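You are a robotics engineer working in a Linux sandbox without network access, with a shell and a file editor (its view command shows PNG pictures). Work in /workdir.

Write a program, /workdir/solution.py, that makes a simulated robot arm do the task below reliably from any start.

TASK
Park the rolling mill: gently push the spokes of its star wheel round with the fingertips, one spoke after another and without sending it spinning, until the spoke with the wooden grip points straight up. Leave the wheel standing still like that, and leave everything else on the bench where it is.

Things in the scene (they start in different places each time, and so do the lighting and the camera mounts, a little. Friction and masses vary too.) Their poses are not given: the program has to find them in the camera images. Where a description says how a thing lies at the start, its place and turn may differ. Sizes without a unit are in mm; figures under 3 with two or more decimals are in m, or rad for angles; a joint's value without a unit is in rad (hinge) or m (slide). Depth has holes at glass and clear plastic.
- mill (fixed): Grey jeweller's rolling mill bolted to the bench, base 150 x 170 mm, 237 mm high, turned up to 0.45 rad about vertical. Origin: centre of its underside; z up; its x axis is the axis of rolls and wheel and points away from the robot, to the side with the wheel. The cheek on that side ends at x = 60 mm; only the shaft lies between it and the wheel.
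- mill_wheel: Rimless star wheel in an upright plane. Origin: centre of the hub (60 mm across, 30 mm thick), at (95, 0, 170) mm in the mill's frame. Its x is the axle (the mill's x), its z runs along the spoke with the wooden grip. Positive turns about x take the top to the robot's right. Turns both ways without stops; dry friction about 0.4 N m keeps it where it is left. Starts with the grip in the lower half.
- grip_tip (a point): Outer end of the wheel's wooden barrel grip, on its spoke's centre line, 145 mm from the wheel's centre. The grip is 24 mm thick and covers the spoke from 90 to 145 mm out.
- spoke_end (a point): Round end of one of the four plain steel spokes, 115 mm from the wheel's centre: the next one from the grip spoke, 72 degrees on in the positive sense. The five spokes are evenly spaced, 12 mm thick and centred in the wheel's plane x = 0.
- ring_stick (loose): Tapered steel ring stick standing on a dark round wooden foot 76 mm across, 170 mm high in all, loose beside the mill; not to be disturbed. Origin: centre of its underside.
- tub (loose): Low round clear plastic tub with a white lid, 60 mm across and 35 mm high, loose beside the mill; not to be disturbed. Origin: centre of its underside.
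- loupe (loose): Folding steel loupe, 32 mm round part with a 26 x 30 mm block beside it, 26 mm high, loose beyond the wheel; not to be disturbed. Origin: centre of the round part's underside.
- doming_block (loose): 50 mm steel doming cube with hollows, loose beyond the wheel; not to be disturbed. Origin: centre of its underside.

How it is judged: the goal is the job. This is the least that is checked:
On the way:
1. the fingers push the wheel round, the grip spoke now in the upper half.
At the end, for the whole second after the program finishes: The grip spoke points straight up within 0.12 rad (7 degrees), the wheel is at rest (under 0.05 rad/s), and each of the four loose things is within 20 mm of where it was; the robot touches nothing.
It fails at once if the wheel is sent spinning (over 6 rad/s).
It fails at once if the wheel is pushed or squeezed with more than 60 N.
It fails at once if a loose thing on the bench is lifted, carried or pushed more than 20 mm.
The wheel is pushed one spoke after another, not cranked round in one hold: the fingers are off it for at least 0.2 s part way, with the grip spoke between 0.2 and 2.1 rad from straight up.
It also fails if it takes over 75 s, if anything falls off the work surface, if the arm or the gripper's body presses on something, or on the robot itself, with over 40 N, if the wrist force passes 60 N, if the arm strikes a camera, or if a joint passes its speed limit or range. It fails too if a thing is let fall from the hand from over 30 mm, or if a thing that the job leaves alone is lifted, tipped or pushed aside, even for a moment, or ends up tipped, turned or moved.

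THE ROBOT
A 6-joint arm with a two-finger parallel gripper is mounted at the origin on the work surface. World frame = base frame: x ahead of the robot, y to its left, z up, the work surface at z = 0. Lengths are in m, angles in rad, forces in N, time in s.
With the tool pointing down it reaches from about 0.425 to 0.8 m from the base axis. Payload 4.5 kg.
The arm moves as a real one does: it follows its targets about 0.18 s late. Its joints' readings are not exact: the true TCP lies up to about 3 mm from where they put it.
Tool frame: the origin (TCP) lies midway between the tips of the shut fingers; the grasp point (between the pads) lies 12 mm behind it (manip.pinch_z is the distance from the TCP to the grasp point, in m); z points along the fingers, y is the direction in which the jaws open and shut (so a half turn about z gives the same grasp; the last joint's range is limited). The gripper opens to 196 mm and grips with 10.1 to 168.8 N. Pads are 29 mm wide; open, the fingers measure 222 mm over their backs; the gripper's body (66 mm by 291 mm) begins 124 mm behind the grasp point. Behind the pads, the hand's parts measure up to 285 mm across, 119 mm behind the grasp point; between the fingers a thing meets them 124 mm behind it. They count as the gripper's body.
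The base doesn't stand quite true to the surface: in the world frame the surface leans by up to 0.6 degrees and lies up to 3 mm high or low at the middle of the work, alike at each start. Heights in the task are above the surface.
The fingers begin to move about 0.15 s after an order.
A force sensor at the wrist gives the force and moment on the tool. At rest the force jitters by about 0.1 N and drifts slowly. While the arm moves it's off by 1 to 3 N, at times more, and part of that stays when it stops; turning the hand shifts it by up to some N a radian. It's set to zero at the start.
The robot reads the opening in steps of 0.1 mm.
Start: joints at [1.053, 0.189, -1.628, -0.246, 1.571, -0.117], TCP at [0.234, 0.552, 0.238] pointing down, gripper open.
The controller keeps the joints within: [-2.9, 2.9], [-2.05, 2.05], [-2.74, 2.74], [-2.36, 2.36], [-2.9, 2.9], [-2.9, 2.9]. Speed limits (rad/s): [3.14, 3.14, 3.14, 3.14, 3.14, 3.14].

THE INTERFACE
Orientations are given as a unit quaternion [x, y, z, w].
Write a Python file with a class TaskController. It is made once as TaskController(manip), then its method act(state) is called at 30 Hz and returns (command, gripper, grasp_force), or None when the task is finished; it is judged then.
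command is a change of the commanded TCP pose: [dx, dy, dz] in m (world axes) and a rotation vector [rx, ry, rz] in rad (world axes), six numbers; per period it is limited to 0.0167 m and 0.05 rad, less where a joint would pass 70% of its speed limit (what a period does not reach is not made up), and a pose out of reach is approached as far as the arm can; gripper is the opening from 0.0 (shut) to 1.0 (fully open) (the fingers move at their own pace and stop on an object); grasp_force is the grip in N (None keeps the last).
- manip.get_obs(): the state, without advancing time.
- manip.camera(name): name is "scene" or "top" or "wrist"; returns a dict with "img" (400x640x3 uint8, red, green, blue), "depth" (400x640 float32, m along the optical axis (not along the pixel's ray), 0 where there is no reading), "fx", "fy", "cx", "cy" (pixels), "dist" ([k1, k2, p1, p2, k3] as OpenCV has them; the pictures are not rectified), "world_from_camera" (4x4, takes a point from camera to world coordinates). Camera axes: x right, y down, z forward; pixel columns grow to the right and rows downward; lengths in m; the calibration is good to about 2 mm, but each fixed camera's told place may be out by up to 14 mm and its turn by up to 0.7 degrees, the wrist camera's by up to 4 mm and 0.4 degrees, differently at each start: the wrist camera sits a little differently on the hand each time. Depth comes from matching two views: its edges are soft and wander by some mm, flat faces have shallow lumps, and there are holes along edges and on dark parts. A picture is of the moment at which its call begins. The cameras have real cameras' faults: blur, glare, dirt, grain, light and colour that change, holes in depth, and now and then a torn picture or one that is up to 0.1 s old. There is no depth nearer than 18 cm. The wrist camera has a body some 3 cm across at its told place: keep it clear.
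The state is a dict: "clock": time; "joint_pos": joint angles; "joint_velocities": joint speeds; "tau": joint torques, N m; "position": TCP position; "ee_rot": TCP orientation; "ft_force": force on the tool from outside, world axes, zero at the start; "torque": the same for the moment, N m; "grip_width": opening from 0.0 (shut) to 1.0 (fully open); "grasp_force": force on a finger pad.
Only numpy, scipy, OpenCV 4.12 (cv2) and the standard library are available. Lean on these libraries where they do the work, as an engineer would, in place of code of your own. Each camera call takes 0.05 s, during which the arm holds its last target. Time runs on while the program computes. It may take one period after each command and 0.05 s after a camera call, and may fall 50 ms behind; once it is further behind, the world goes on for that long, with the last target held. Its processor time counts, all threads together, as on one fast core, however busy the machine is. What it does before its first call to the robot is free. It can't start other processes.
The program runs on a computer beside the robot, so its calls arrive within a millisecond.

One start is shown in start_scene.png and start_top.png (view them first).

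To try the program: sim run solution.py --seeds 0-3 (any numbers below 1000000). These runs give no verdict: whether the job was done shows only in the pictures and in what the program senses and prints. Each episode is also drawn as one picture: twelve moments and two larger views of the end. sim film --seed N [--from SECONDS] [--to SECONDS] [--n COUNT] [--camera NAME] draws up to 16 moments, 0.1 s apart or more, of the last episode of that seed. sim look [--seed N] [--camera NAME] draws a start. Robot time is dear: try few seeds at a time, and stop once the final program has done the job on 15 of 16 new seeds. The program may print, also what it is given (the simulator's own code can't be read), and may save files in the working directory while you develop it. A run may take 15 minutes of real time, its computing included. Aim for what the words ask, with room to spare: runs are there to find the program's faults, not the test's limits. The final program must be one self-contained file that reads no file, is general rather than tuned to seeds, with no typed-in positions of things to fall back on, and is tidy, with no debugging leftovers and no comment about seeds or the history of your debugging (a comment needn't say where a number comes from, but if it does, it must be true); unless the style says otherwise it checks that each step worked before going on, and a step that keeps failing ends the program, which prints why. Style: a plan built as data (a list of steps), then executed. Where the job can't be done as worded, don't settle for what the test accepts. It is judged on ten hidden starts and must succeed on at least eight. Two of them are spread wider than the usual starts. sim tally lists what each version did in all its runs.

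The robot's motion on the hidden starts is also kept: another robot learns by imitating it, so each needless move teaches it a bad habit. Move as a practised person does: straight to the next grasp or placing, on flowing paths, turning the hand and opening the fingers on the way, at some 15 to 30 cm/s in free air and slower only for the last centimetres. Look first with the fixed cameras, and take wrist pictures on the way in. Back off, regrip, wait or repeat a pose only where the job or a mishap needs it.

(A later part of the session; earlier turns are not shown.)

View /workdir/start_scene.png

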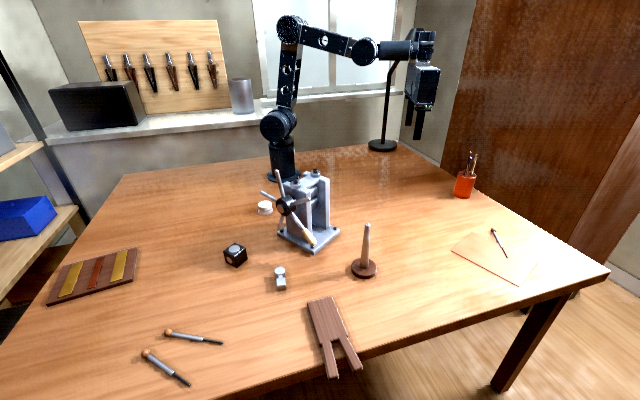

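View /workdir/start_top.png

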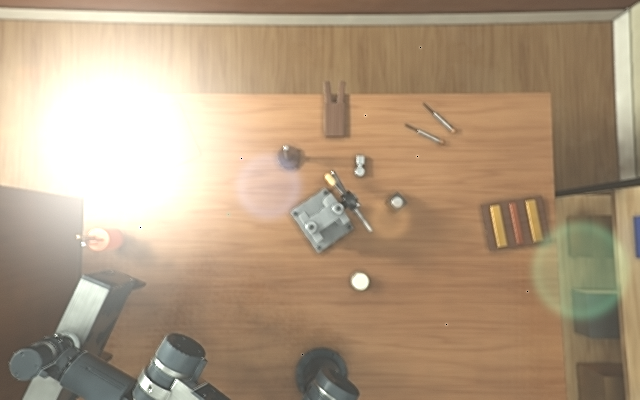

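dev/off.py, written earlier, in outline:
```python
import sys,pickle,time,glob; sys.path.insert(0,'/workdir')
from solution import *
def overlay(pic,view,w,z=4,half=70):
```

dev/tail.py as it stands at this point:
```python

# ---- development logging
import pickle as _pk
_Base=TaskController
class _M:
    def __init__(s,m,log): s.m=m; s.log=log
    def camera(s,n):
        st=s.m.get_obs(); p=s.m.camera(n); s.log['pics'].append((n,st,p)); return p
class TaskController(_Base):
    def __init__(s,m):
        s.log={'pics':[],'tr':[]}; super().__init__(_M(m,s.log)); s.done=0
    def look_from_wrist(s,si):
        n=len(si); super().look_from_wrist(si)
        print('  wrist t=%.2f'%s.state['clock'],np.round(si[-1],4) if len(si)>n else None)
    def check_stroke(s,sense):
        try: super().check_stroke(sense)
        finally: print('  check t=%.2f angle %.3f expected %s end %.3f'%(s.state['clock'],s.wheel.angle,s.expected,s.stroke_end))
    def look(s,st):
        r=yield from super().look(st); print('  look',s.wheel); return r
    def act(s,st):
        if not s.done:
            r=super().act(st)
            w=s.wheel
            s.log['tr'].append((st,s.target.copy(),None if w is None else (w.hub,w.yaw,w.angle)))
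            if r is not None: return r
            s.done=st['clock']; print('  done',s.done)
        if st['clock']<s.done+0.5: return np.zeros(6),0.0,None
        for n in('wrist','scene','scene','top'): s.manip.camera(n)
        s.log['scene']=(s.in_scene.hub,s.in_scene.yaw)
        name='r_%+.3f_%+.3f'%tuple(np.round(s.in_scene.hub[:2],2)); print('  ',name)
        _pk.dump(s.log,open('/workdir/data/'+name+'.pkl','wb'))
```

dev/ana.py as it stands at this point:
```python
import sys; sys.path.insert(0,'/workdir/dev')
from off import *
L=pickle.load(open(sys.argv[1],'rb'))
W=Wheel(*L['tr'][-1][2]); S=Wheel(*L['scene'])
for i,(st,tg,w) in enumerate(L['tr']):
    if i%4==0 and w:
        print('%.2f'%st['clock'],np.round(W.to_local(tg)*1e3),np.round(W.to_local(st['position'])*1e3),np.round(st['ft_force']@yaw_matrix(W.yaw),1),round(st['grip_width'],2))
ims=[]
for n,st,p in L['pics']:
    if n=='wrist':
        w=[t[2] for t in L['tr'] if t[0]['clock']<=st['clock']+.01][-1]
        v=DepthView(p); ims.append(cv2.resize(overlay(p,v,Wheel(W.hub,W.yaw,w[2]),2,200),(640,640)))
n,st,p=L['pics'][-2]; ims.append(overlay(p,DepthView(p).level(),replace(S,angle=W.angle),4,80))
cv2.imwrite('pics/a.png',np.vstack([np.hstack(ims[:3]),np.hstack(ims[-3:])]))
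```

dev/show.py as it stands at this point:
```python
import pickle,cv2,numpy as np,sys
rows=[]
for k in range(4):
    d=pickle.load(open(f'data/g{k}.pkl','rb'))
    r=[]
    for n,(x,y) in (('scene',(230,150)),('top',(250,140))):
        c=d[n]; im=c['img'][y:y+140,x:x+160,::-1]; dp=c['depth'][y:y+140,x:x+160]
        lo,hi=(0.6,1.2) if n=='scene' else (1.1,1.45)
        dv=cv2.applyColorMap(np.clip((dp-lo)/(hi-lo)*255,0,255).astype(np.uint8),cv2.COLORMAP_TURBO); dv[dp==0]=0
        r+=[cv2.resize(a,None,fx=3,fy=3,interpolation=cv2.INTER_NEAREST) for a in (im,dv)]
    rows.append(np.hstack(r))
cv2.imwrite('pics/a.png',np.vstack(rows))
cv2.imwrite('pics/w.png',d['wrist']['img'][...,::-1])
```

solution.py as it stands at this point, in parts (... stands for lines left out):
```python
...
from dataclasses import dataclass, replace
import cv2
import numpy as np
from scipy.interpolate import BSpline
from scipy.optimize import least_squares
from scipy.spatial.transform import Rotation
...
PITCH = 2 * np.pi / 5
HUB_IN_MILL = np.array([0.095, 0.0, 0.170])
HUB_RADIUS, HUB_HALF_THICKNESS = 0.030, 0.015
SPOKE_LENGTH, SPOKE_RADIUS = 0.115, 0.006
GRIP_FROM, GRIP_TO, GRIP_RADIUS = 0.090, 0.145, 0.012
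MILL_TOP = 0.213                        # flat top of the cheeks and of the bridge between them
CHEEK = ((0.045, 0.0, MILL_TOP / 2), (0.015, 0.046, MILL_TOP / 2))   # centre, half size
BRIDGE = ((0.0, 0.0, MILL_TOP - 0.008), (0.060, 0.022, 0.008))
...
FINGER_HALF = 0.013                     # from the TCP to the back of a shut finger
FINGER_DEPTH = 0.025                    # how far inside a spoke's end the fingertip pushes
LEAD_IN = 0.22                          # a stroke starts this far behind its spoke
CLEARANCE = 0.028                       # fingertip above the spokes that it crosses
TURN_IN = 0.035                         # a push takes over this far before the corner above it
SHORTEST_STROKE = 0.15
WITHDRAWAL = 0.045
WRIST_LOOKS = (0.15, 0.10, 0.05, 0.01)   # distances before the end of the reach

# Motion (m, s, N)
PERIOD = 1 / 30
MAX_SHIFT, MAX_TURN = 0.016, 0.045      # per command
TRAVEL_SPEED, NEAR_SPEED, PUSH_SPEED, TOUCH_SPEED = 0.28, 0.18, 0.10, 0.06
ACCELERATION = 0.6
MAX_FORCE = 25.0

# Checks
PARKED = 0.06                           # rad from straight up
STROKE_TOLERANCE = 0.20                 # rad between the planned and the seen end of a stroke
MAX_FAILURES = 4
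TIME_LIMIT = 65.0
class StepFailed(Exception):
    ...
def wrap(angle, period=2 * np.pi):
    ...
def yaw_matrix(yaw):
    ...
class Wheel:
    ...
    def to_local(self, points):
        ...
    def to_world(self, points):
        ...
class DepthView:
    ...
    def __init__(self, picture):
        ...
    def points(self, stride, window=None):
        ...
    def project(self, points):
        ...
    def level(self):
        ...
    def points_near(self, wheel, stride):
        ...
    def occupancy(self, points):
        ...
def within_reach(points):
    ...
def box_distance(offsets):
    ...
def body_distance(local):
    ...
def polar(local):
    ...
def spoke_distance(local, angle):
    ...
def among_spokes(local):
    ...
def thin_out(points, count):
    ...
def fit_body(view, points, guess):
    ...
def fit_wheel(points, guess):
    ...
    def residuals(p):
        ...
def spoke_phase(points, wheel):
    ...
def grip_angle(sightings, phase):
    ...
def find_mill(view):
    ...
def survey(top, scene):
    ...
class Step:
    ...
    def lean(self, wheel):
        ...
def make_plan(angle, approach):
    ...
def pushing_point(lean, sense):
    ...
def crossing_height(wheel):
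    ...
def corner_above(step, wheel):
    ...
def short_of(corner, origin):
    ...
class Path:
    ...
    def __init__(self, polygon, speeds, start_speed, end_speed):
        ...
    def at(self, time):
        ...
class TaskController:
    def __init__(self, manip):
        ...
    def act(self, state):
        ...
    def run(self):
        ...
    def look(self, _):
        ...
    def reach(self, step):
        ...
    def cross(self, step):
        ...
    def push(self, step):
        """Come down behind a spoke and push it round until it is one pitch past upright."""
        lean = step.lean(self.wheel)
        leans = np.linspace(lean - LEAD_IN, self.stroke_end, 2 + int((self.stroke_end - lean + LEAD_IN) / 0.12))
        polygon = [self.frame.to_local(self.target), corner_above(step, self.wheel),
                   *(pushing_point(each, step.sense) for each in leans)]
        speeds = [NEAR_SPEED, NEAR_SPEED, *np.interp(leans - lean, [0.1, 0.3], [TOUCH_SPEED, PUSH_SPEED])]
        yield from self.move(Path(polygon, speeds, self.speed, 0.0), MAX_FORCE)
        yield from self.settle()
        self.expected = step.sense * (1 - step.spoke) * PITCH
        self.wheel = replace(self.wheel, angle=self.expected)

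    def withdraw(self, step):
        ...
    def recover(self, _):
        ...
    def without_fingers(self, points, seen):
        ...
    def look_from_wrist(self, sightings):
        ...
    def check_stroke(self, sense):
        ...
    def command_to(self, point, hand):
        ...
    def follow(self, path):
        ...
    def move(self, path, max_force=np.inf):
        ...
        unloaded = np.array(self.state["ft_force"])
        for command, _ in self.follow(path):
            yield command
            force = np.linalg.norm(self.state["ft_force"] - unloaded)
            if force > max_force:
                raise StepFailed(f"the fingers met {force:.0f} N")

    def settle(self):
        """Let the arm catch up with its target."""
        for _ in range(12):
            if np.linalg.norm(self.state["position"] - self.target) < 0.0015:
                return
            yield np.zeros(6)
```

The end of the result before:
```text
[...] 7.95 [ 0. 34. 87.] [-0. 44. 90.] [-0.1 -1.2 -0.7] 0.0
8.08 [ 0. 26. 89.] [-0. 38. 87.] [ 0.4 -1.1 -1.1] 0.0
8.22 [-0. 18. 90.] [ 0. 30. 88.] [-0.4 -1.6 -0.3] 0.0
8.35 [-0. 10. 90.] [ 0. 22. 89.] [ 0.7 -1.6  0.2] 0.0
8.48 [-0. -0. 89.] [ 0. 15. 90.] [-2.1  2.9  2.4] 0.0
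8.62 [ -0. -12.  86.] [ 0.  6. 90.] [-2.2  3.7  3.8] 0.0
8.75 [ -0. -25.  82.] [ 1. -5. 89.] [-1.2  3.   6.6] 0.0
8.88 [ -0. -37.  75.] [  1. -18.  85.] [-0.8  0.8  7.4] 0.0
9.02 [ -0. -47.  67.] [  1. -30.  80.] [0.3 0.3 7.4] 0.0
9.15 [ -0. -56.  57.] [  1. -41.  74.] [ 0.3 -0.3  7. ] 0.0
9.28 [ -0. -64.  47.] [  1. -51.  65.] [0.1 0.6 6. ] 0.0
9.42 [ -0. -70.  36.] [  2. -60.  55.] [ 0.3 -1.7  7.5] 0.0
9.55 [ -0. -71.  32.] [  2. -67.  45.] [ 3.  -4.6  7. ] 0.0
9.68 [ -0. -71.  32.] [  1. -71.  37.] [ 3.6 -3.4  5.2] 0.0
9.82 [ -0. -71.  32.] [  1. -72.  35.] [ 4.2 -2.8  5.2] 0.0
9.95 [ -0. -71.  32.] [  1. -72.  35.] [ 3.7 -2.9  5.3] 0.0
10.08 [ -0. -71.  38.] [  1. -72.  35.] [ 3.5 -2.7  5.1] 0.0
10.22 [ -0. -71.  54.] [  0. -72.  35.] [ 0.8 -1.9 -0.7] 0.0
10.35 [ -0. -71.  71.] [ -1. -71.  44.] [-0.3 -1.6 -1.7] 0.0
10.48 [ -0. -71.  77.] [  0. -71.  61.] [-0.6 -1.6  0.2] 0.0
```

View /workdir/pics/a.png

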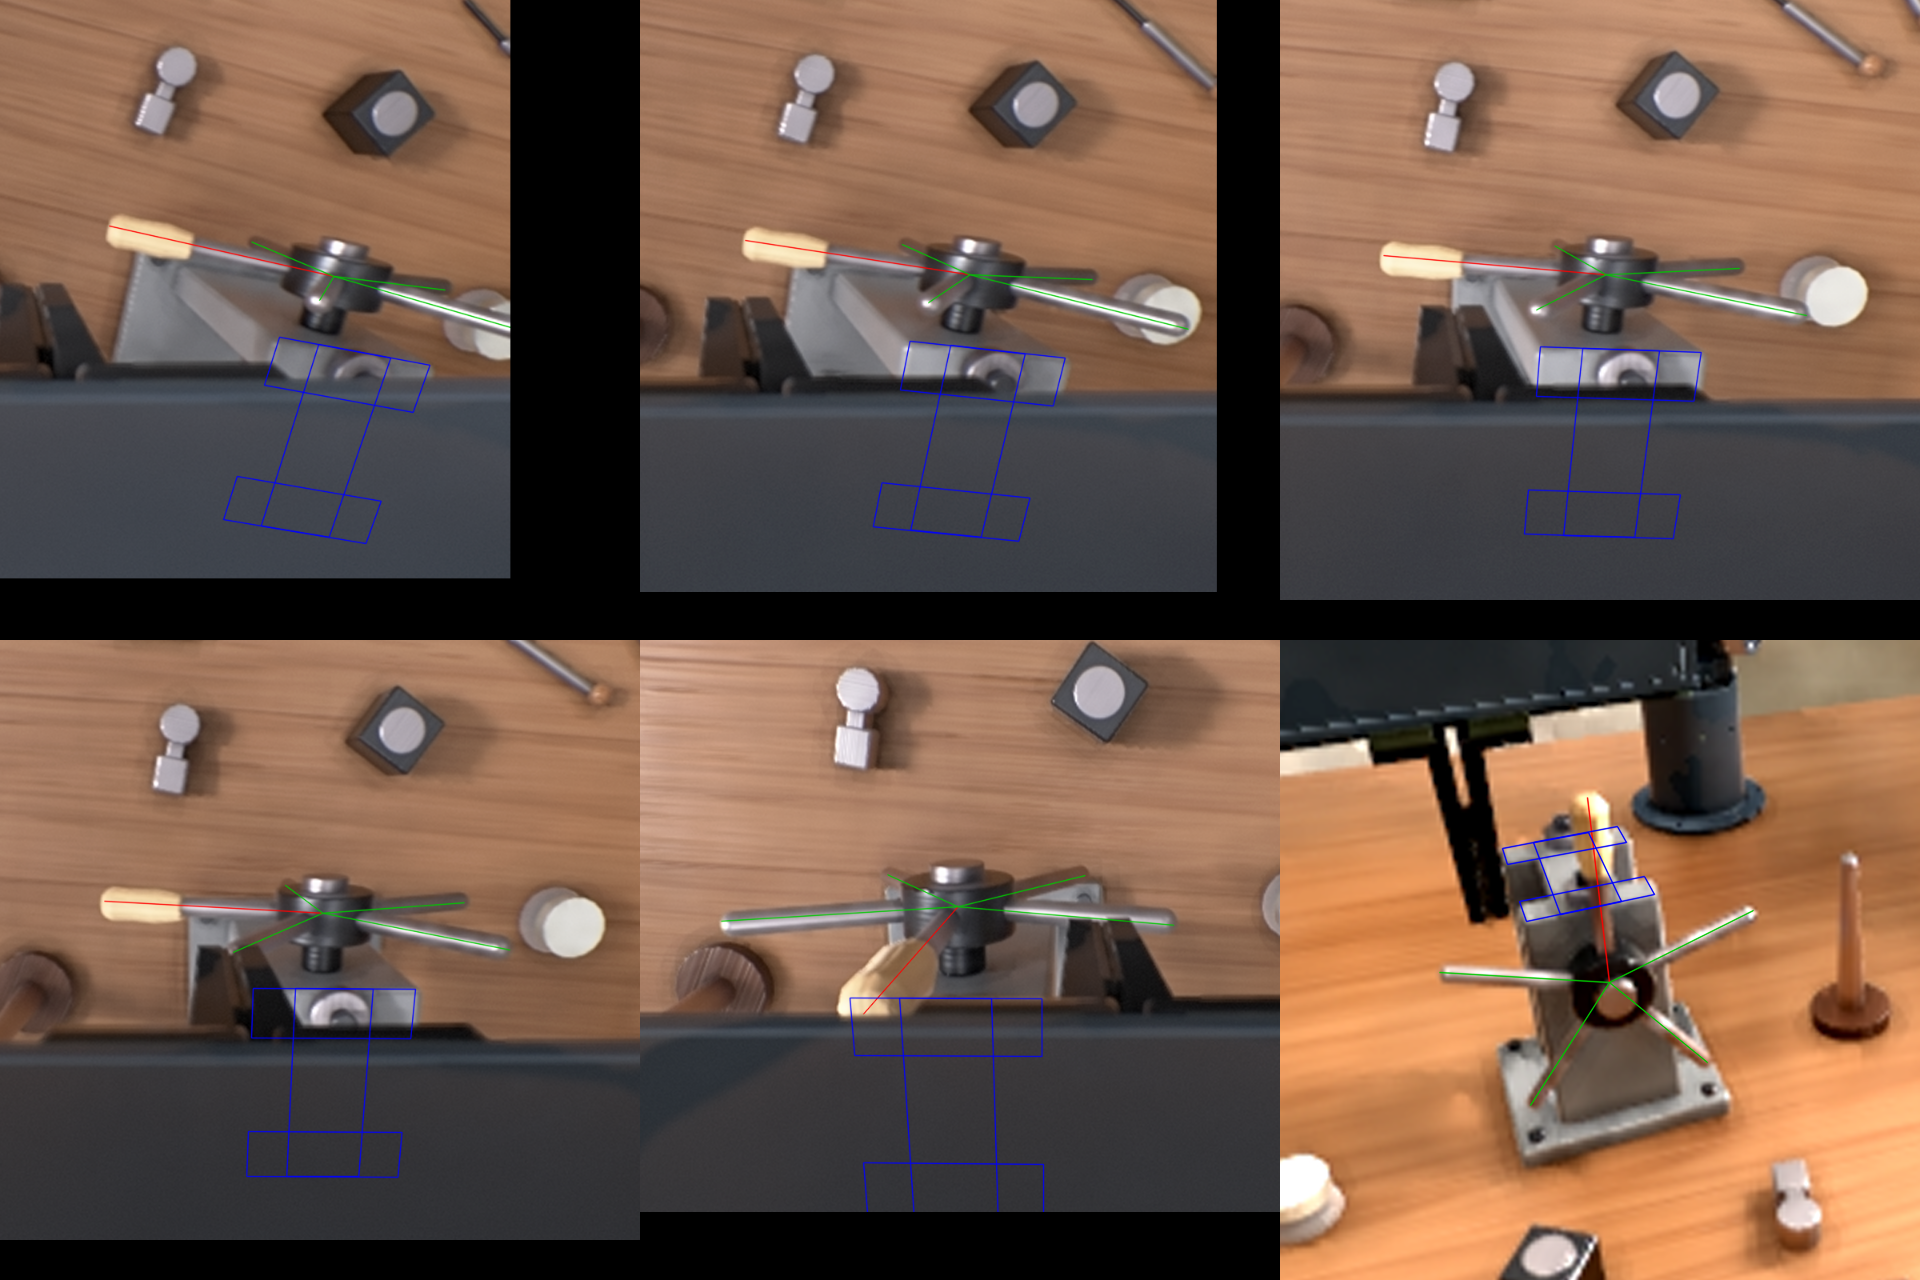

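```bash
cd /workdir; python3 - <<'E'
s=open('solution.py').read()
a=s.index('    def settle(self):')
s=s[:a]+'''    def settle(self):
        """Let the arm, which runs late, come to the end of its move."""
        for _ in range(12):
            before = np.array(self.state["position"])
            yield np.zeros(6)
            if np.linalg.norm(self.state["position"] - before) < SETTLED_SPEED * PERIOD:
                return
'''
s=s.replace("ACCELERATION = 0.6\n","SETTLED_SPEED = 0.03\nACCELERATION = 0.8\n")
s=s.replace("*np.interp(leans - lean, [0.1, 0.3], [TOUCH_SPEED, PUSH_SPEED])]","*np.interp(np.abs(leans - lean), [0.08, 0.25], [TOUCH_SPEED, PUSH_SPEED])]")
s=s.replace("0.28, 0.18, 0.10, 0.06","0.28, 0.19, 0.12, 0.06")
open('solution.py','w').write(s)
t=open('dev/tail.py').read()
t=t.replace("        try: super().check_stroke(sense)","        s.manip.camera('wrist')\n        try: super().check_stroke(sense)")
open('dev/tail.py','w').write(t)
E
cat solution.py dev/tail.py > dev/logged.py; sim run dev/logged.py --seeds 0-2;  sim run dev/logged.py --seeds 4-6
```

```text
seed 0: ran (11.13 s)
  peaks (forces smoothed over 0.04 s; joint_speed as a share of its limit): {'wrist_N': 8.64, 'joint_speed': 0.16}
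  printed:
      look Wheel(hub=array([ 0.6331179 , -0.12371057,  0.17095872]), yaw=np.float64(-0.7709279275050891), angle=np.float64(2.07337058025146))
      wrist t=2.70 [ 0.6312 -0.119   0.1695 -0.7728]
      wrist t=2.95 [ 0.6312 -0.1183  0.1701 -0.7682]
      wrist t=3.20 [ 0.6304 -0.1182  0.1706 -0.7559]
      wrist t=3.42 [ 0.6303 -0.118   0.1711 -0.7577]
      check t=6.30 angle 1.252 expected 1.2566370614359172 end 1.252
      check t=9.13 angle 0.007 expected 0.0 end 1.259
    Parked: the grip is +0.007 rad from straight up.
      done 9.1333
       r_+0.630_-0.120
seed 1: ran (11.03 s)
  peaks (forces smoothed over 0.04 s; joint_speed as a share of its limit): {'wrist_N': 8.51, 'joint_speed': 0.18}
  printed:
      look Wheel(hub=array([0.51940405, 0.08658132, 0.17173488]), yaw=np.float64(0.6704186656108229), angle=np.float64(2.5565032483539127))
      wrist t=1.97 [0.5145 0.0809 0.1661 0.6586]
      wrist t=2.22 None
      wrist t=2.47 [0.5157 0.0792 0.1693 0.636 ]
      wrist t=2.68 [0.5156 0.0794 0.1694 0.6461]
      check t=6.07 angle 1.312 expected 1.2566370614359172 end 1.312
      check t=9.03 angle -0.005 expected 0.0 end 1.307
    Parked: the grip is -0.005 rad from straight up.
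      done 9.0333
       r_+0.520_+0.070
seed 2: ran (11.4 s)
  peaks (forces smoothed over 0.04 s; joint_speed as a share of its limit): {'wrist_N': 9.22, 'joint_speed': 0.18}
  printed:
      look Wheel(hub=array([0.52429856, 0.02563842, 0.1714874 ]), yaw=np.float64(-0.20616005181346936), angle=np.float64(-3.1147861729776216))
      wrist t=1.60 [ 0.5116  0.0215  0.1689 -0.2052]
      wrist t=1.82 [ 0.5117  0.0216  0.1694 -0.209 ]
      wrist t=2.07 [ 0.5119  0.0213  0.169  -0.2161]
      wrist t=2.28 [ 0.5132  0.0205  0.1688 -0.2204]
      check t=6.43 angle -1.312 expected -1.2566370614359172 end 1.312
      check t=9.40 angle 0.043 expected 0.0 end 1.269
    Parked: the grip is +0.043 rad from straight up.
      done 9.4
       r_+0.510_+0.030
seed 0 drawn, picture: /workdir/pics/film_8_0.png
seed 1 drawn, picture: /workdir/pics/film_8_1.png
seed 2 drawn, picture: /workdir/pics/film_8_2.png
3 run
seed 4: ran (10.63 s)
  peaks (forces smoothed over 0.04 s; joint_speed as a share of its limit): {'wrist_N': 8.92, 'joint_speed': 0.18}
  printed:
      look Wheel(hub=array([ 0.62404984, -0.03384792,  0.17053477]), yaw=np.float64(-0.3713492439192393), angle=np.float64(-1.9160405306277293))
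      wrist t=2.33 [ 0.6309 -0.0303  0.1666 -0.3938]
      wrist t=2.58 [ 0.6292 -0.0304  0.167  -0.3984]
      wrist t=2.83 [ 0.6297 -0.031   0.1674 -0.3871]
      wrist t=3.05 [ 0.6304 -0.0317  0.1678 -0.3793]
      check t=5.77 angle -1.264 expected -1.2566370614359172 end 1.264
      check t=8.63 angle 0.014 expected 0.0 end 1.250
    Parked: the grip is +0.014 rad from straight up.
      done 8.6333
       r_+0.620_-0.030
seed 5: ran (11.33 s)
  peaks (forces smoothed over 0.04 s; joint_speed as a share of its limit): {'wrist_N': 8.59, 'joint_speed': 0.16}
  printed:
      look Wheel(hub=array([ 0.60172607, -0.01533069,  0.1705511 ]), yaw=np.float64(-0.4507127070874848), angle=np.float64(2.4913016983760183))
      wrist t=2.37 [ 0.6007 -0.0102  0.1692 -0.4672]
      wrist t=2.62 [ 0.6011 -0.01    0.1694 -0.4559]
      wrist t=2.87 [ 0.6005 -0.0124  0.17   -0.4593]
      wrist t=3.08 [ 0.601  -0.0115  0.1696 -0.457 ]
      check t=6.43 angle 1.278 expected 1.2566370614359172 end 1.278
      check t=9.33 angle -0.012 expected 0.0 end 1.267
    Parked: the grip is -0.012 rad from straight up.
      done 9.3333
       r_+0.600_-0.020
seed 6: ran (11.27 s)
  peaks (forces smoothed over 0.04 s; joint_speed as a share of its limit): {'wrist_N': 8.5, 'joint_speed': 0.17}
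  printed:
      look Wheel(hub=array([ 0.61743744, -0.10251206,  0.17226332]), yaw=np.float64(-0.24131668771777348), angle=np.float64(2.1184132917621348))
      wrist t=2.63 [ 0.6118 -0.0938  0.173  -0.2591]
      wrist t=2.88 [ 0.6127 -0.0938  0.1733 -0.2562]
      wrist t=3.13 [ 0.6131 -0.0952  0.1735 -0.2602]
      wrist t=3.35 [ 0.6132 -0.0954  0.1739 -0.2481]
      check t=6.27 angle 1.316 expected 1.2566370614359172 end 1.316
      check t=9.27 angle -0.022 expected 0.0 end 1.294
    Parked: the grip is -0.022 rad from straight up.
      done 9.2667
       r_+0.620_-0.100
seed 4 drawn, picture: /workdir/pics/film_11_4.png
seed 5 drawn, picture: /workdir/pics/film_11_5.png
seed 6 drawn, picture: /workdir/pics/film_11_6.png
3 run
```

```bash
cd /workdir; cat > dev/cmp.py <<'E'
import sys; sys.path.insert(0,'/workdir/dev')
from off import *
ims=[]
for f in sorted(glob.glob('data/r_*.pkl')):
    L=pickle.load(open(f,'rb')); W=Wheel(*L['tr'][-1][2]); S=Wheel(*L['scene']); print(f)
    c=TaskController(None); c.wheel=W
    last=None
    for n,st,p in L['pics']:
        if n=='top': continue
        ws=[t[2] for t in L['tr'] if t[0]['clock']<=st['clock']+.01 and t[2]]
        a=ws[-1][2] if ws else L['tr'][2][2][2]
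        c.state=st; t=time.process_time()
        try:
            if n=='wrist':
                v=DepthView(p); P=c.without_fingers(v.points_near(W,4),W); r=fit_wheel(P,fit_body(v,P,replace(W,angle=a))); g=W
            else:
                v=DepthView(p).level(); P=c.without_fingers(v.points_near(S,1),S); r=fit_wheel(P,replace(S,angle=a)); g=S
            loc=r.to_local(P); m=among_spokes(loc); d=spoke_distance(loc[m],r.angle)
            print('  %-5s t=%.2f ang %.3f phase %.3f'%(n,st['clock'],r.angle,wrap(spoke_phase(P,r)-r.angle,PITCH)),np.round(g.to_local(r.hub)*1e3,1),'dyaw %.3f n %d inl %.2f  %dms'%(r.yaw-g.yaw,m.sum(),np.mean(abs(d)<.006),(time.process_time()-t)*1e3))
            if n=='scene': last=overlay(p,v,r,4,60)
        except StepFailed as e:
            print('  ',n,st['clock'],e); dv=cv2.applyColorMap(np.clip((p['depth']-.2)/.5*255,0,255).astype(np.uint8),cv2.COLORMAP_TURBO);cv2.imwrite('pics/w.png',np.hstack([p['img'][...,::-1],dv]))
    ims.append(last)
while len(ims)%4: ims.append(0*last)
cv2.imwrite('pics/a.png',np.vstack([np.hstack(ims[i:i+4]) for i in range(0,len(ims),4)]))
E
python3 dev/cmp.py; python3 dev/ana.py data/r_+0.510_+0.030.pkl | sed -n 16,80p;  python3 dev/cmp.py >/dev/null
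```

View /workdir/pics/a.png

View /workdir/pics/w.png

```text
data/r_+0.510_+0.030.pkl
  scene t=0.08 ang -3.110 phase -0.002 [-0.1 -0.3 -0. ] dyaw 0.002 n 318 inl 0.84  13ms
  wrist t=1.60 ang 3.136 phase 0.056 [-0.7 -0.1 -0. ] dyaw 0.005 n 86 inl 0.94  22ms
  wrist t=1.82 ang -3.140 phase 0.049 [0.1 0.1 0.5] dyaw 0.002 n 85 inl 0.91  22ms
  wrist t=2.07 ang -3.119 phase 0.038 [0.4 0.1 0.1] dyaw -0.001 n 90 inl 0.96  21ms
  wrist t=2.28 ang -3.109 phase 0.005 [ 1.5 -1.  -0.1] dyaw -0.009 n 153 inl 0.90  21ms
  wrist t=6.43 ang -1.291 phase 0.039 [ 3.  -0.3 -1.1] dyaw 0.018 n 228 inl 0.93  17ms
  scene t=6.48 ang -1.312 phase 0.043 [ 0.3 -0.6 -1.2] dyaw -0.003 n 345 inl 0.87  10ms
  wrist t=9.40 ang 0.116 phase -0.073 [15.2 -6.1 -0.5] dyaw -0.594 n 117 inl 0.58  29ms
  scene t=9.45 ang 0.044 phase -0.001 [ 0.   0.6 -0.7] dyaw 0.011 n 359 inl 0.86  10ms
  wrist t=9.90 ang 0.038 phase -0.004 [15.7 -7.  -1.1] dyaw -0.610 n 143 inl 0.62  25ms
  scene t=9.95 ang 0.070 phase -0.026 [-0.6 -0.2 -0.8] dyaw 0.019 n 360 inl 0.84  13ms
  scene t=10.00 ang 0.040 phase 0.000 [-0.2  0.4  0.1] dyaw 0.001 n 357 inl 0.90  10ms
data/r_+0.520_+0.070.pkl
  scene t=0.08 ang 2.554 phase -0.021 [-0.5 -0.  -0.4] dyaw 0.007 n 323 inl 0.80  12ms
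  wrist t=1.97 ang 2.533 phase -0.013 [-0.1  1.2 -3.1] dyaw 0.008 n 46 inl 0.91  16ms
   wrist 2.2167 the spokes are not in view
  wrist t=2.47 ang 2.533 phase -0.042 [ 0.2 -0.3  0.2] dyaw -0.009 n 114 inl 0.90  17ms
  wrist t=2.68 ang 2.529 phase -0.026 [-0. -0.  0.] dyaw 0.000 n 128 inl 0.95  18ms
  wrist t=6.07 ang 1.281 phase -0.037 [-0.1 -0.2  0.3] dyaw -0.003 n 225 inl 0.92  18ms
  scene t=6.12 ang 1.313 phase -0.015 [-0.8 -0.2  0.6] dyaw -0.002 n 293 inl 0.78  11ms
  wrist t=9.03 ang -0.007 phase -0.038 [ 1.9 -1.   0.2] dyaw 0.081 n 284 inl 0.89  42ms
  scene t=9.08 ang -0.005 phase 0.033 [-0.3  1.4 -1.5] dyaw 0.008 n 339 inl 0.83  14ms
  wrist t=9.53 ang -0.015 phase -0.034 [-0.1 -0.6 -0.1] dyaw 0.012 n 308 inl 0.94  25ms
  scene t=9.58 ang -0.014 phase 0.038 [ 0.5  1.5 -1.4] dyaw 0.012 n 323 inl 0.89  12ms
  scene t=9.63 ang -0.011 phase 0.043 [ 0.5  1.8 -1.1] dyaw 0.013 n 319 inl 0.86  13ms
data/r_+0.600_-0.020.pkl
  scene t=0.08 ang 2.493 phase 0.003 [-0.1  0.3 -0.3] dyaw -0.003 n 455 inl 0.84  10ms
  wrist t=2.37 ang 2.515 phase -0.011 [-0.2  0.4 -0.3] dyaw -0.005 n 205 inl 0.95  21ms
  wrist t=2.62 ang 2.522 phase -0.014 [-0.2  1.1  0.1] dyaw 0.002 n 161 inl 0.98  19ms
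  wrist t=2.87 ang 2.507 phase -0.003 [ 0.4 -1.6  0.5] dyaw -0.002 n 134 inl 0.94  17ms
  wrist t=3.08 ang 2.518 phase -0.012 [ 0.2 -0.3  0.1] dyaw 0.003 n 144 inl 0.94  20ms
  wrist t=6.43 ang 1.272 phase -0.038 [ 0.6 -0.6 -1. ] dyaw 0.004 n 217 inl 0.98  25ms
  scene t=6.48 ang 1.279 phase -0.025 [0.  1.  0.7] dyaw 0.010 n 435 inl 0.90  11ms
  wrist t=9.33 ang -0.085 phase 0.065 [11.1  5.7 -1.2] dyaw 0.626 n 101 inl 0.64  22ms
  scene t=9.38 ang -0.008 phase -0.019 [-0.3 -0.1  0.3] dyaw 0.009 n 441 inl 0.88  10ms
  wrist t=9.83 ang -0.013 phase 0.052 [-0.7  1.9 -1. ] dyaw 0.889 n 106 inl 0.89  25ms
  scene t=9.88 ang -0.025 phase -0.005 [-0.5  0.2 -0. ] dyaw 0.015 n 484 inl 0.87  10ms
  scene t=9.93 ang -0.014 phase -0.017 [-0.1  0.6  0.4] dyaw 0.009 n 454 inl 0.89  11ms
data/r_+0.610_-0.170.pkl
  scene t=0.08 ang -1.818 phase -0.004 [-0.1  0.1 -0. ] dyaw -0.001 n 458 inl 0.89  10ms
  wrist t=2.97 ang -1.830 phase 0.030 [-0.2  0.5 -0.7] dyaw -0.005 n 193 inl 0.97  19ms
  wrist t=3.22 ang -1.829 phase 0.020 [ 0.   0.1 -0.2] dyaw -0.005 n 230 inl 0.96  21ms
  wrist t=3.50 ang -1.827 phase 0.016 [-0.2 -0.5  0.1] dyaw -0.001 n 234 inl 0.93  20ms
  wrist t=3.72 ang -1.825 phase 0.020 [ 0.4 -1.   0.4] dyaw 0.017 n 215 inl 0.96  22ms
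  scene t=7.00 ang -1.274 phase 0.008 [-0.3  0.3 -0.7] dyaw -0.002 n 490 inl 0.90  10ms
  scene t=10.55 ang -0.030 phase 0.015 [-0.3  0.5  0.7] dyaw -0.014 n 505 inl 0.90  14ms
  wrist t=11.07 ang -0.096 phase 0.077 [ 6.8 -7.3  0.1] dyaw -0.768 n 115 inl 0.77  26ms
  scene t=11.12 ang -0.032 phase 0.015 [0.1 0.2 0.8] dyaw -0.012 n 515 inl 0.90  12ms
  scene t=11.17 ang -0.020 phase 0.004 [-0.1  0.9  0.1] dyaw -0.009 n 527 inl 0.89  13ms
data/r_+0.620_-0.030.pkl
  scene t=0.08 ang -1.915 phase 0.011 [-0.1  0.  -0.3] dyaw -0.001 n 479 inl 0.89  10ms
  wrist t=2.33 ang -1.916 phase 0.031 [-0.1  0.1 -0.4] dyaw -0.008 n 223 inl 0.98  20ms
  wrist t=2.58 ang -1.911 phase 0.030 [-1.2  0.1 -0.3] dyaw -0.009 n 238 inl 0.95  19ms
  wrist t=2.83 ang -1.916 phase 0.025 [-0.2 -0.5  0.3] dyaw 0.001 n 184 inl 0.97  21ms
  wrist t=3.05 ang -1.916 phase 0.030 [ 0.7 -0.8  0.6] dyaw 0.011 n 215 inl 0.96  20ms
   wrist 5.7667 the spokes are not in view
  scene t=5.82 ang -1.265 phase 0.020 [-0.3 -0.1  0.4] dyaw -0.003 n 488 inl 0.90  11ms
  wrist t=8.63 ang 0.024 phase -0.046 [ 1.2 -2.  -0.3] dyaw -0.869 n 76 inl 0.97  30ms
  scene t=8.68 ang 0.016 phase -0.015 [-0.2  0.2 -0.1] dyaw 0.009 n 495 inl 0.88  10ms
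  wrist t=9.13 ang 0.032 phase -0.039 [ 1.8 -1.1 -0.1] dyaw -0.819 n 91 inl 0.92  27ms
  scene t=9.18 ang 0.011 phase -0.002 [-0.1  0.2 -0. ] dyaw -0.005 n 498 inl 0.89  10ms
  scene t=9.23 ang 0.021 phase -0.013 [-0.5  0.8 -0.3] dyaw 0.002 n 499 inl 0.89  10ms
data/r_+0.620_-0.100.pkl
  scene t=0.08 ang 2.118 phase -0.034 [-0.1  0.1 -0.1] dyaw 0.001 n 494 inl 0.87  10ms
  wrist t=2.63 ang 2.104 phase -0.016 [-1.3  0.3 -0.4] dyaw -0.002 n 136 inl 0.93  25ms
  wrist t=2.88 ang 2.130 phase -0.027 [-1.3  2.3  0.2] dyaw 0.021 n 133 inl 0.93  21ms
  wrist t=3.13 ang 2.094 phase -0.010 [ 0.2 -1.2  0.3] dyaw -0.003 n 166 inl 0.94  21ms
  wrist t=3.35 ang 2.100 phase -0.021 [ 0.3 -0.8  0.4] dyaw 0.016 n 180 inl 0.96  22ms
  wrist t=6.27 ang 1.311 phase -0.035 [ 0.8 -1.3 -0.5] dyaw 0.008 n 215 inl 0.98  18ms
  scene t=6.32 ang 1.318 phase -0.022 [-0.3  1.8 -1.5] dyaw 0.007 n 503 inl 0.89  14ms
  wrist t=9.27 ang 0.022 phase -0.061 [15.4  3.2 -0.8] dyaw 0.523 n 138 inl 0.78  27ms
  scene t=9.32 ang -0.022 phase 0.003 [-0.5  0.5 -0.4] dyaw 0.009 n 484 inl 0.90  10ms
  wrist t=9.77 ang 0.013 phase -0.042 [15.   3.5 -1.5] dyaw 0.506 n 171 inl 0.71  32ms
  scene t=9.82 ang -0.009 phase -0.007 [-0.6  1.  -2. ] dyaw 0.002 n 491 inl 0.88  12ms
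  scene t=9.87 ang -0.012 phase 0.001 [-0.3  1.9 -1.7] dyaw -0.002 n 482 inl 0.89  14ms
data/r_+0.630_-0.120.pkl
  scene t=0.08 ang 2.077 phase 0.000 [-0.1 -0.3 -0.1] dyaw 0.004 n 465 inl 0.89  13ms
  wrist t=2.70 ang 2.123 phase -0.024 [ 0.6 -0.4 -0.9] dyaw -0.008 n 254 inl 0.99  20ms
  wrist t=2.95 ang 2.124 phase -0.027 [ 0.2  0.1 -0.3] dyaw -0.004 n 217 inl 0.96  25ms
  wrist t=3.20 ang 2.116 phase -0.002 [-0.1  0.2  0.3] dyaw 0.003 n 171 inl 0.93  22ms
  wrist t=3.42 ang 2.110 phase -0.003 [-0.3 -0.5  0.7] dyaw 0.011 n 144 inl 0.94  19ms
  wrist t=6.30 ang 1.283 phase -0.040 [-0.3 -0.3 -0.4] dyaw 0.008 n 216 inl 0.95  18ms
  scene t=6.35 ang 1.253 phase -0.018 [-0.4 -0.8 -2.2] dyaw -0.002 n 480 inl 0.88  13ms
  wrist t=9.13 ang 0.035 phase -0.044 [13.6  4.2 -0.4] dyaw 0.521 n 172 inl 0.72  29ms
  scene t=9.18 ang 0.008 phase -0.023 [-0.1 -0.7 -1.7] dyaw 0.006 n 519 inl 0.89  12ms
  wrist t=9.63 ang 0.026 phase -0.026 [ 0.1 -1.6 -0.3] dyaw 0.016 n 320 inl 0.98  24ms
  scene t=9.68 ang -0.003 phase -0.020 [-0.1 -2.1 -1. ] dyaw 0.004 n 501 inl 0.91  14ms
  scene t=9.73 ang -0.001 phase -0.017 [ 0.  -1.1 -2.3] dyaw -0.002 n 498 inl 0.90  12ms
2.43 [-14. 134. 128.] [-31. 157. 133.] [-2.1 -2.4  0.4] 0.0
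2.57 [ -4. 119. 114.] [-20. 143. 131.] [-1.9 -1.5  2. ] 0.0
2.70 [ -0. 111.  94.] [ -9. 127. 122.] [-1.8 -2.5  1. ] 0.0
2.83 [ -0. 108.  74.] [ -2. 116. 104.] [-2.3 -1.7 -0.7] 0.0
2.97 [ -0. 104.  57.] [ -0. 110.  85.] [-1.5 -2.2  0.6] 0.0
3.10 [ -0. 100.  46.] [  0. 106.  67.] [-1.8 -0.9 -0.8] 0.0
3.23 [-0. 95. 51.] [ -0. 102.  53.] [-1.4 -2.7 -1.9] 0.0
3.37 [-0. 88. 57.] [-0. 98. 49.] [-2.1 -1.5 -1.5] 0.0
3.50 [-0. 82. 62.] [-0. 91. 53.] [-2.2 -1.3 -0.1] 0.0
3.63 [-0. 75. 68.] [ 0. 85. 59.] [-2.  -1.7  0.1] 0.0
3.77 [-0. 65. 74.] [-0. 79. 65.] [-1.2  2.7 -3.1] 0.0
3.90 [-0. 52. 81.] [-0. 71. 71.] [-1.   2.5 -2.6] 0.0
4.03 [ 0. 37. 86.] [-0. 59. 77.] [ 0.1  2.2 -3.7] 0.0
4.17 [ 0. 21. 89.] [-0. 45. 83.] [-3.2  2.4 -3.2] 0.0
4.30 [ 0.  5. 90.] [ 0. 30. 88.] [-2.1  2.9 -3.5] 0.0
4.43 [  0. -10.  87.] [ 1. 14. 90.] [-0.5  4.  -3.9] 0.0
4.57 [  0. -25.  81.] [ 1. -1. 89.] [ 2.7  5.4 -2.6] 0.0
4.70 [  0. -39.  73.] [  1. -17.  85.] [ 2.3  4.5 -0.2] 0.0
4.83 [  0. -51.  63.] [  1. -31.  79.] [3.3 6.  0.1] 0.0
4.97 [  0. -62.  51.] [  1. -44.  70.] [1.5 4.4 0.7] 0.0
5.10 [  0. -69.  37.] [  1. -55.  60.] [0.8 2.9 2.2] 0.0
5.23 [  0. -71.  34.] [  2. -64.  48.] [1.2 2.5 2.5] 0.0
5.37 [  0. -71.  34.] [  1. -69.  39.] [1.9 2.4 2.1] 0.0
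5.50 [  0. -70.  38.] [  1. -70.  37.] [1.  2.6 2.7] 0.0
5.63 [  0. -68.  55.] [  1. -71.  37.] [-1.  -0.   0.1] 0.0
5.77 [  0. -62.  80.] [ -1. -70.  46.] [-1.6 -2.6 -0.9] 0.0
5.90 [  0. -52. 103.] [  0. -66.  67.] [-1.  -3.1 -0.2] 0.0
6.03 [  0. -38. 124.] [  0. -59.  90.] [-3.3 -1.5  1.5] 0.0
6.17 [  0. -18. 140.] [  1. -47. 112.] [-2.1 -2.3  0.9] 0.0
6.30 [  0.   6. 148.] [  1. -30. 131.] [-1.  -2.1  0.9] 0.0
6.43 [  0.  26. 149.] [  1.  -9. 144.] [-1.4 -1.5  0.6] 0.0
6.67 [ -0.  50. 141.] [  0.  20. 149.] [-2.3 -4.2  0.4] 0.0
6.80 [  0.  57. 124.] [  0.  39. 144.] [-0.5  0.7  1. ] 0.0
6.93 [  0.  54. 104.] [  1.  52. 133.] [-1.6  0.1  1.9] 0.0
7.07 [ 0. 49. 89.] [  0.  54. 115.] [-1.8 -1.5  0. ] 0.0
7.20 [ 0. 43. 84.] [-0. 52. 98.] [-1.4 -1.3 -0.7] 0.0
7.33 [ 0. 34. 87.] [-0. 47. 87.] [-2.1 -0.6 -1.6] 0.0
7.47 [ 0. 25. 89.] [ 0. 39. 86.] [-1.8 -1.6 -0.5] 0.0
7.60 [ 0. 17. 90.] [ 1. 30. 88.] [-1.6 -1.6  0.7] 0.0
7.73 [ 0.  6. 90.] [ 0. 22. 90.] [-0.4  0.1 -2.1] 0.0
7.87 [ 0. -9. 87.] [ 0. 13. 90.] [ 0.5  4.2 -1.5] 0.0
8.00 [  0. -24.  82.] [ 1. -0. 89.] [2.6 4.5 2.2] 0.0
8.13 [  0. -38.  74.] [  1. -15.  86.] [0.9 3.  6. ] 0.0
8.27 [  0. -51.  64.] [  1. -30.  80.] [-1.1  0.4  8.9] 0.0
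8.40 [  0. -61.  51.] [  2. -43.  71.] [ 1.9 -0.   7.2] 0.0
8.53 [  0. -69.  38.] [  2. -54.  61.] [2.7 0.3 6.8] 0.0
8.67 [  0. -72.  29.] [  2. -64.  48.] [ 2.8 -1.3  6.3] 0.0
8.80 [  0. -72.  29.] [  2. -70.  37.] [ 3.3 -1.   4.4] 0.0
8.93 [  0. -72.  31.] [  1. -72.  33.] [2.8 0.2 4. ] 0.0
9.07 [  0. -72.  45.] [  1. -72.  31.] [ 3.1 -0.4  3.7] 0.0
9.20 [  0. -72.  66.] [ -2. -72.  36.] [-1.7 -0.9 -3.7] 0.0
9.33 [  0. -72.  74.] [ -1. -72.  54.] [-1.1 -1.5  0.8] 0.0
```

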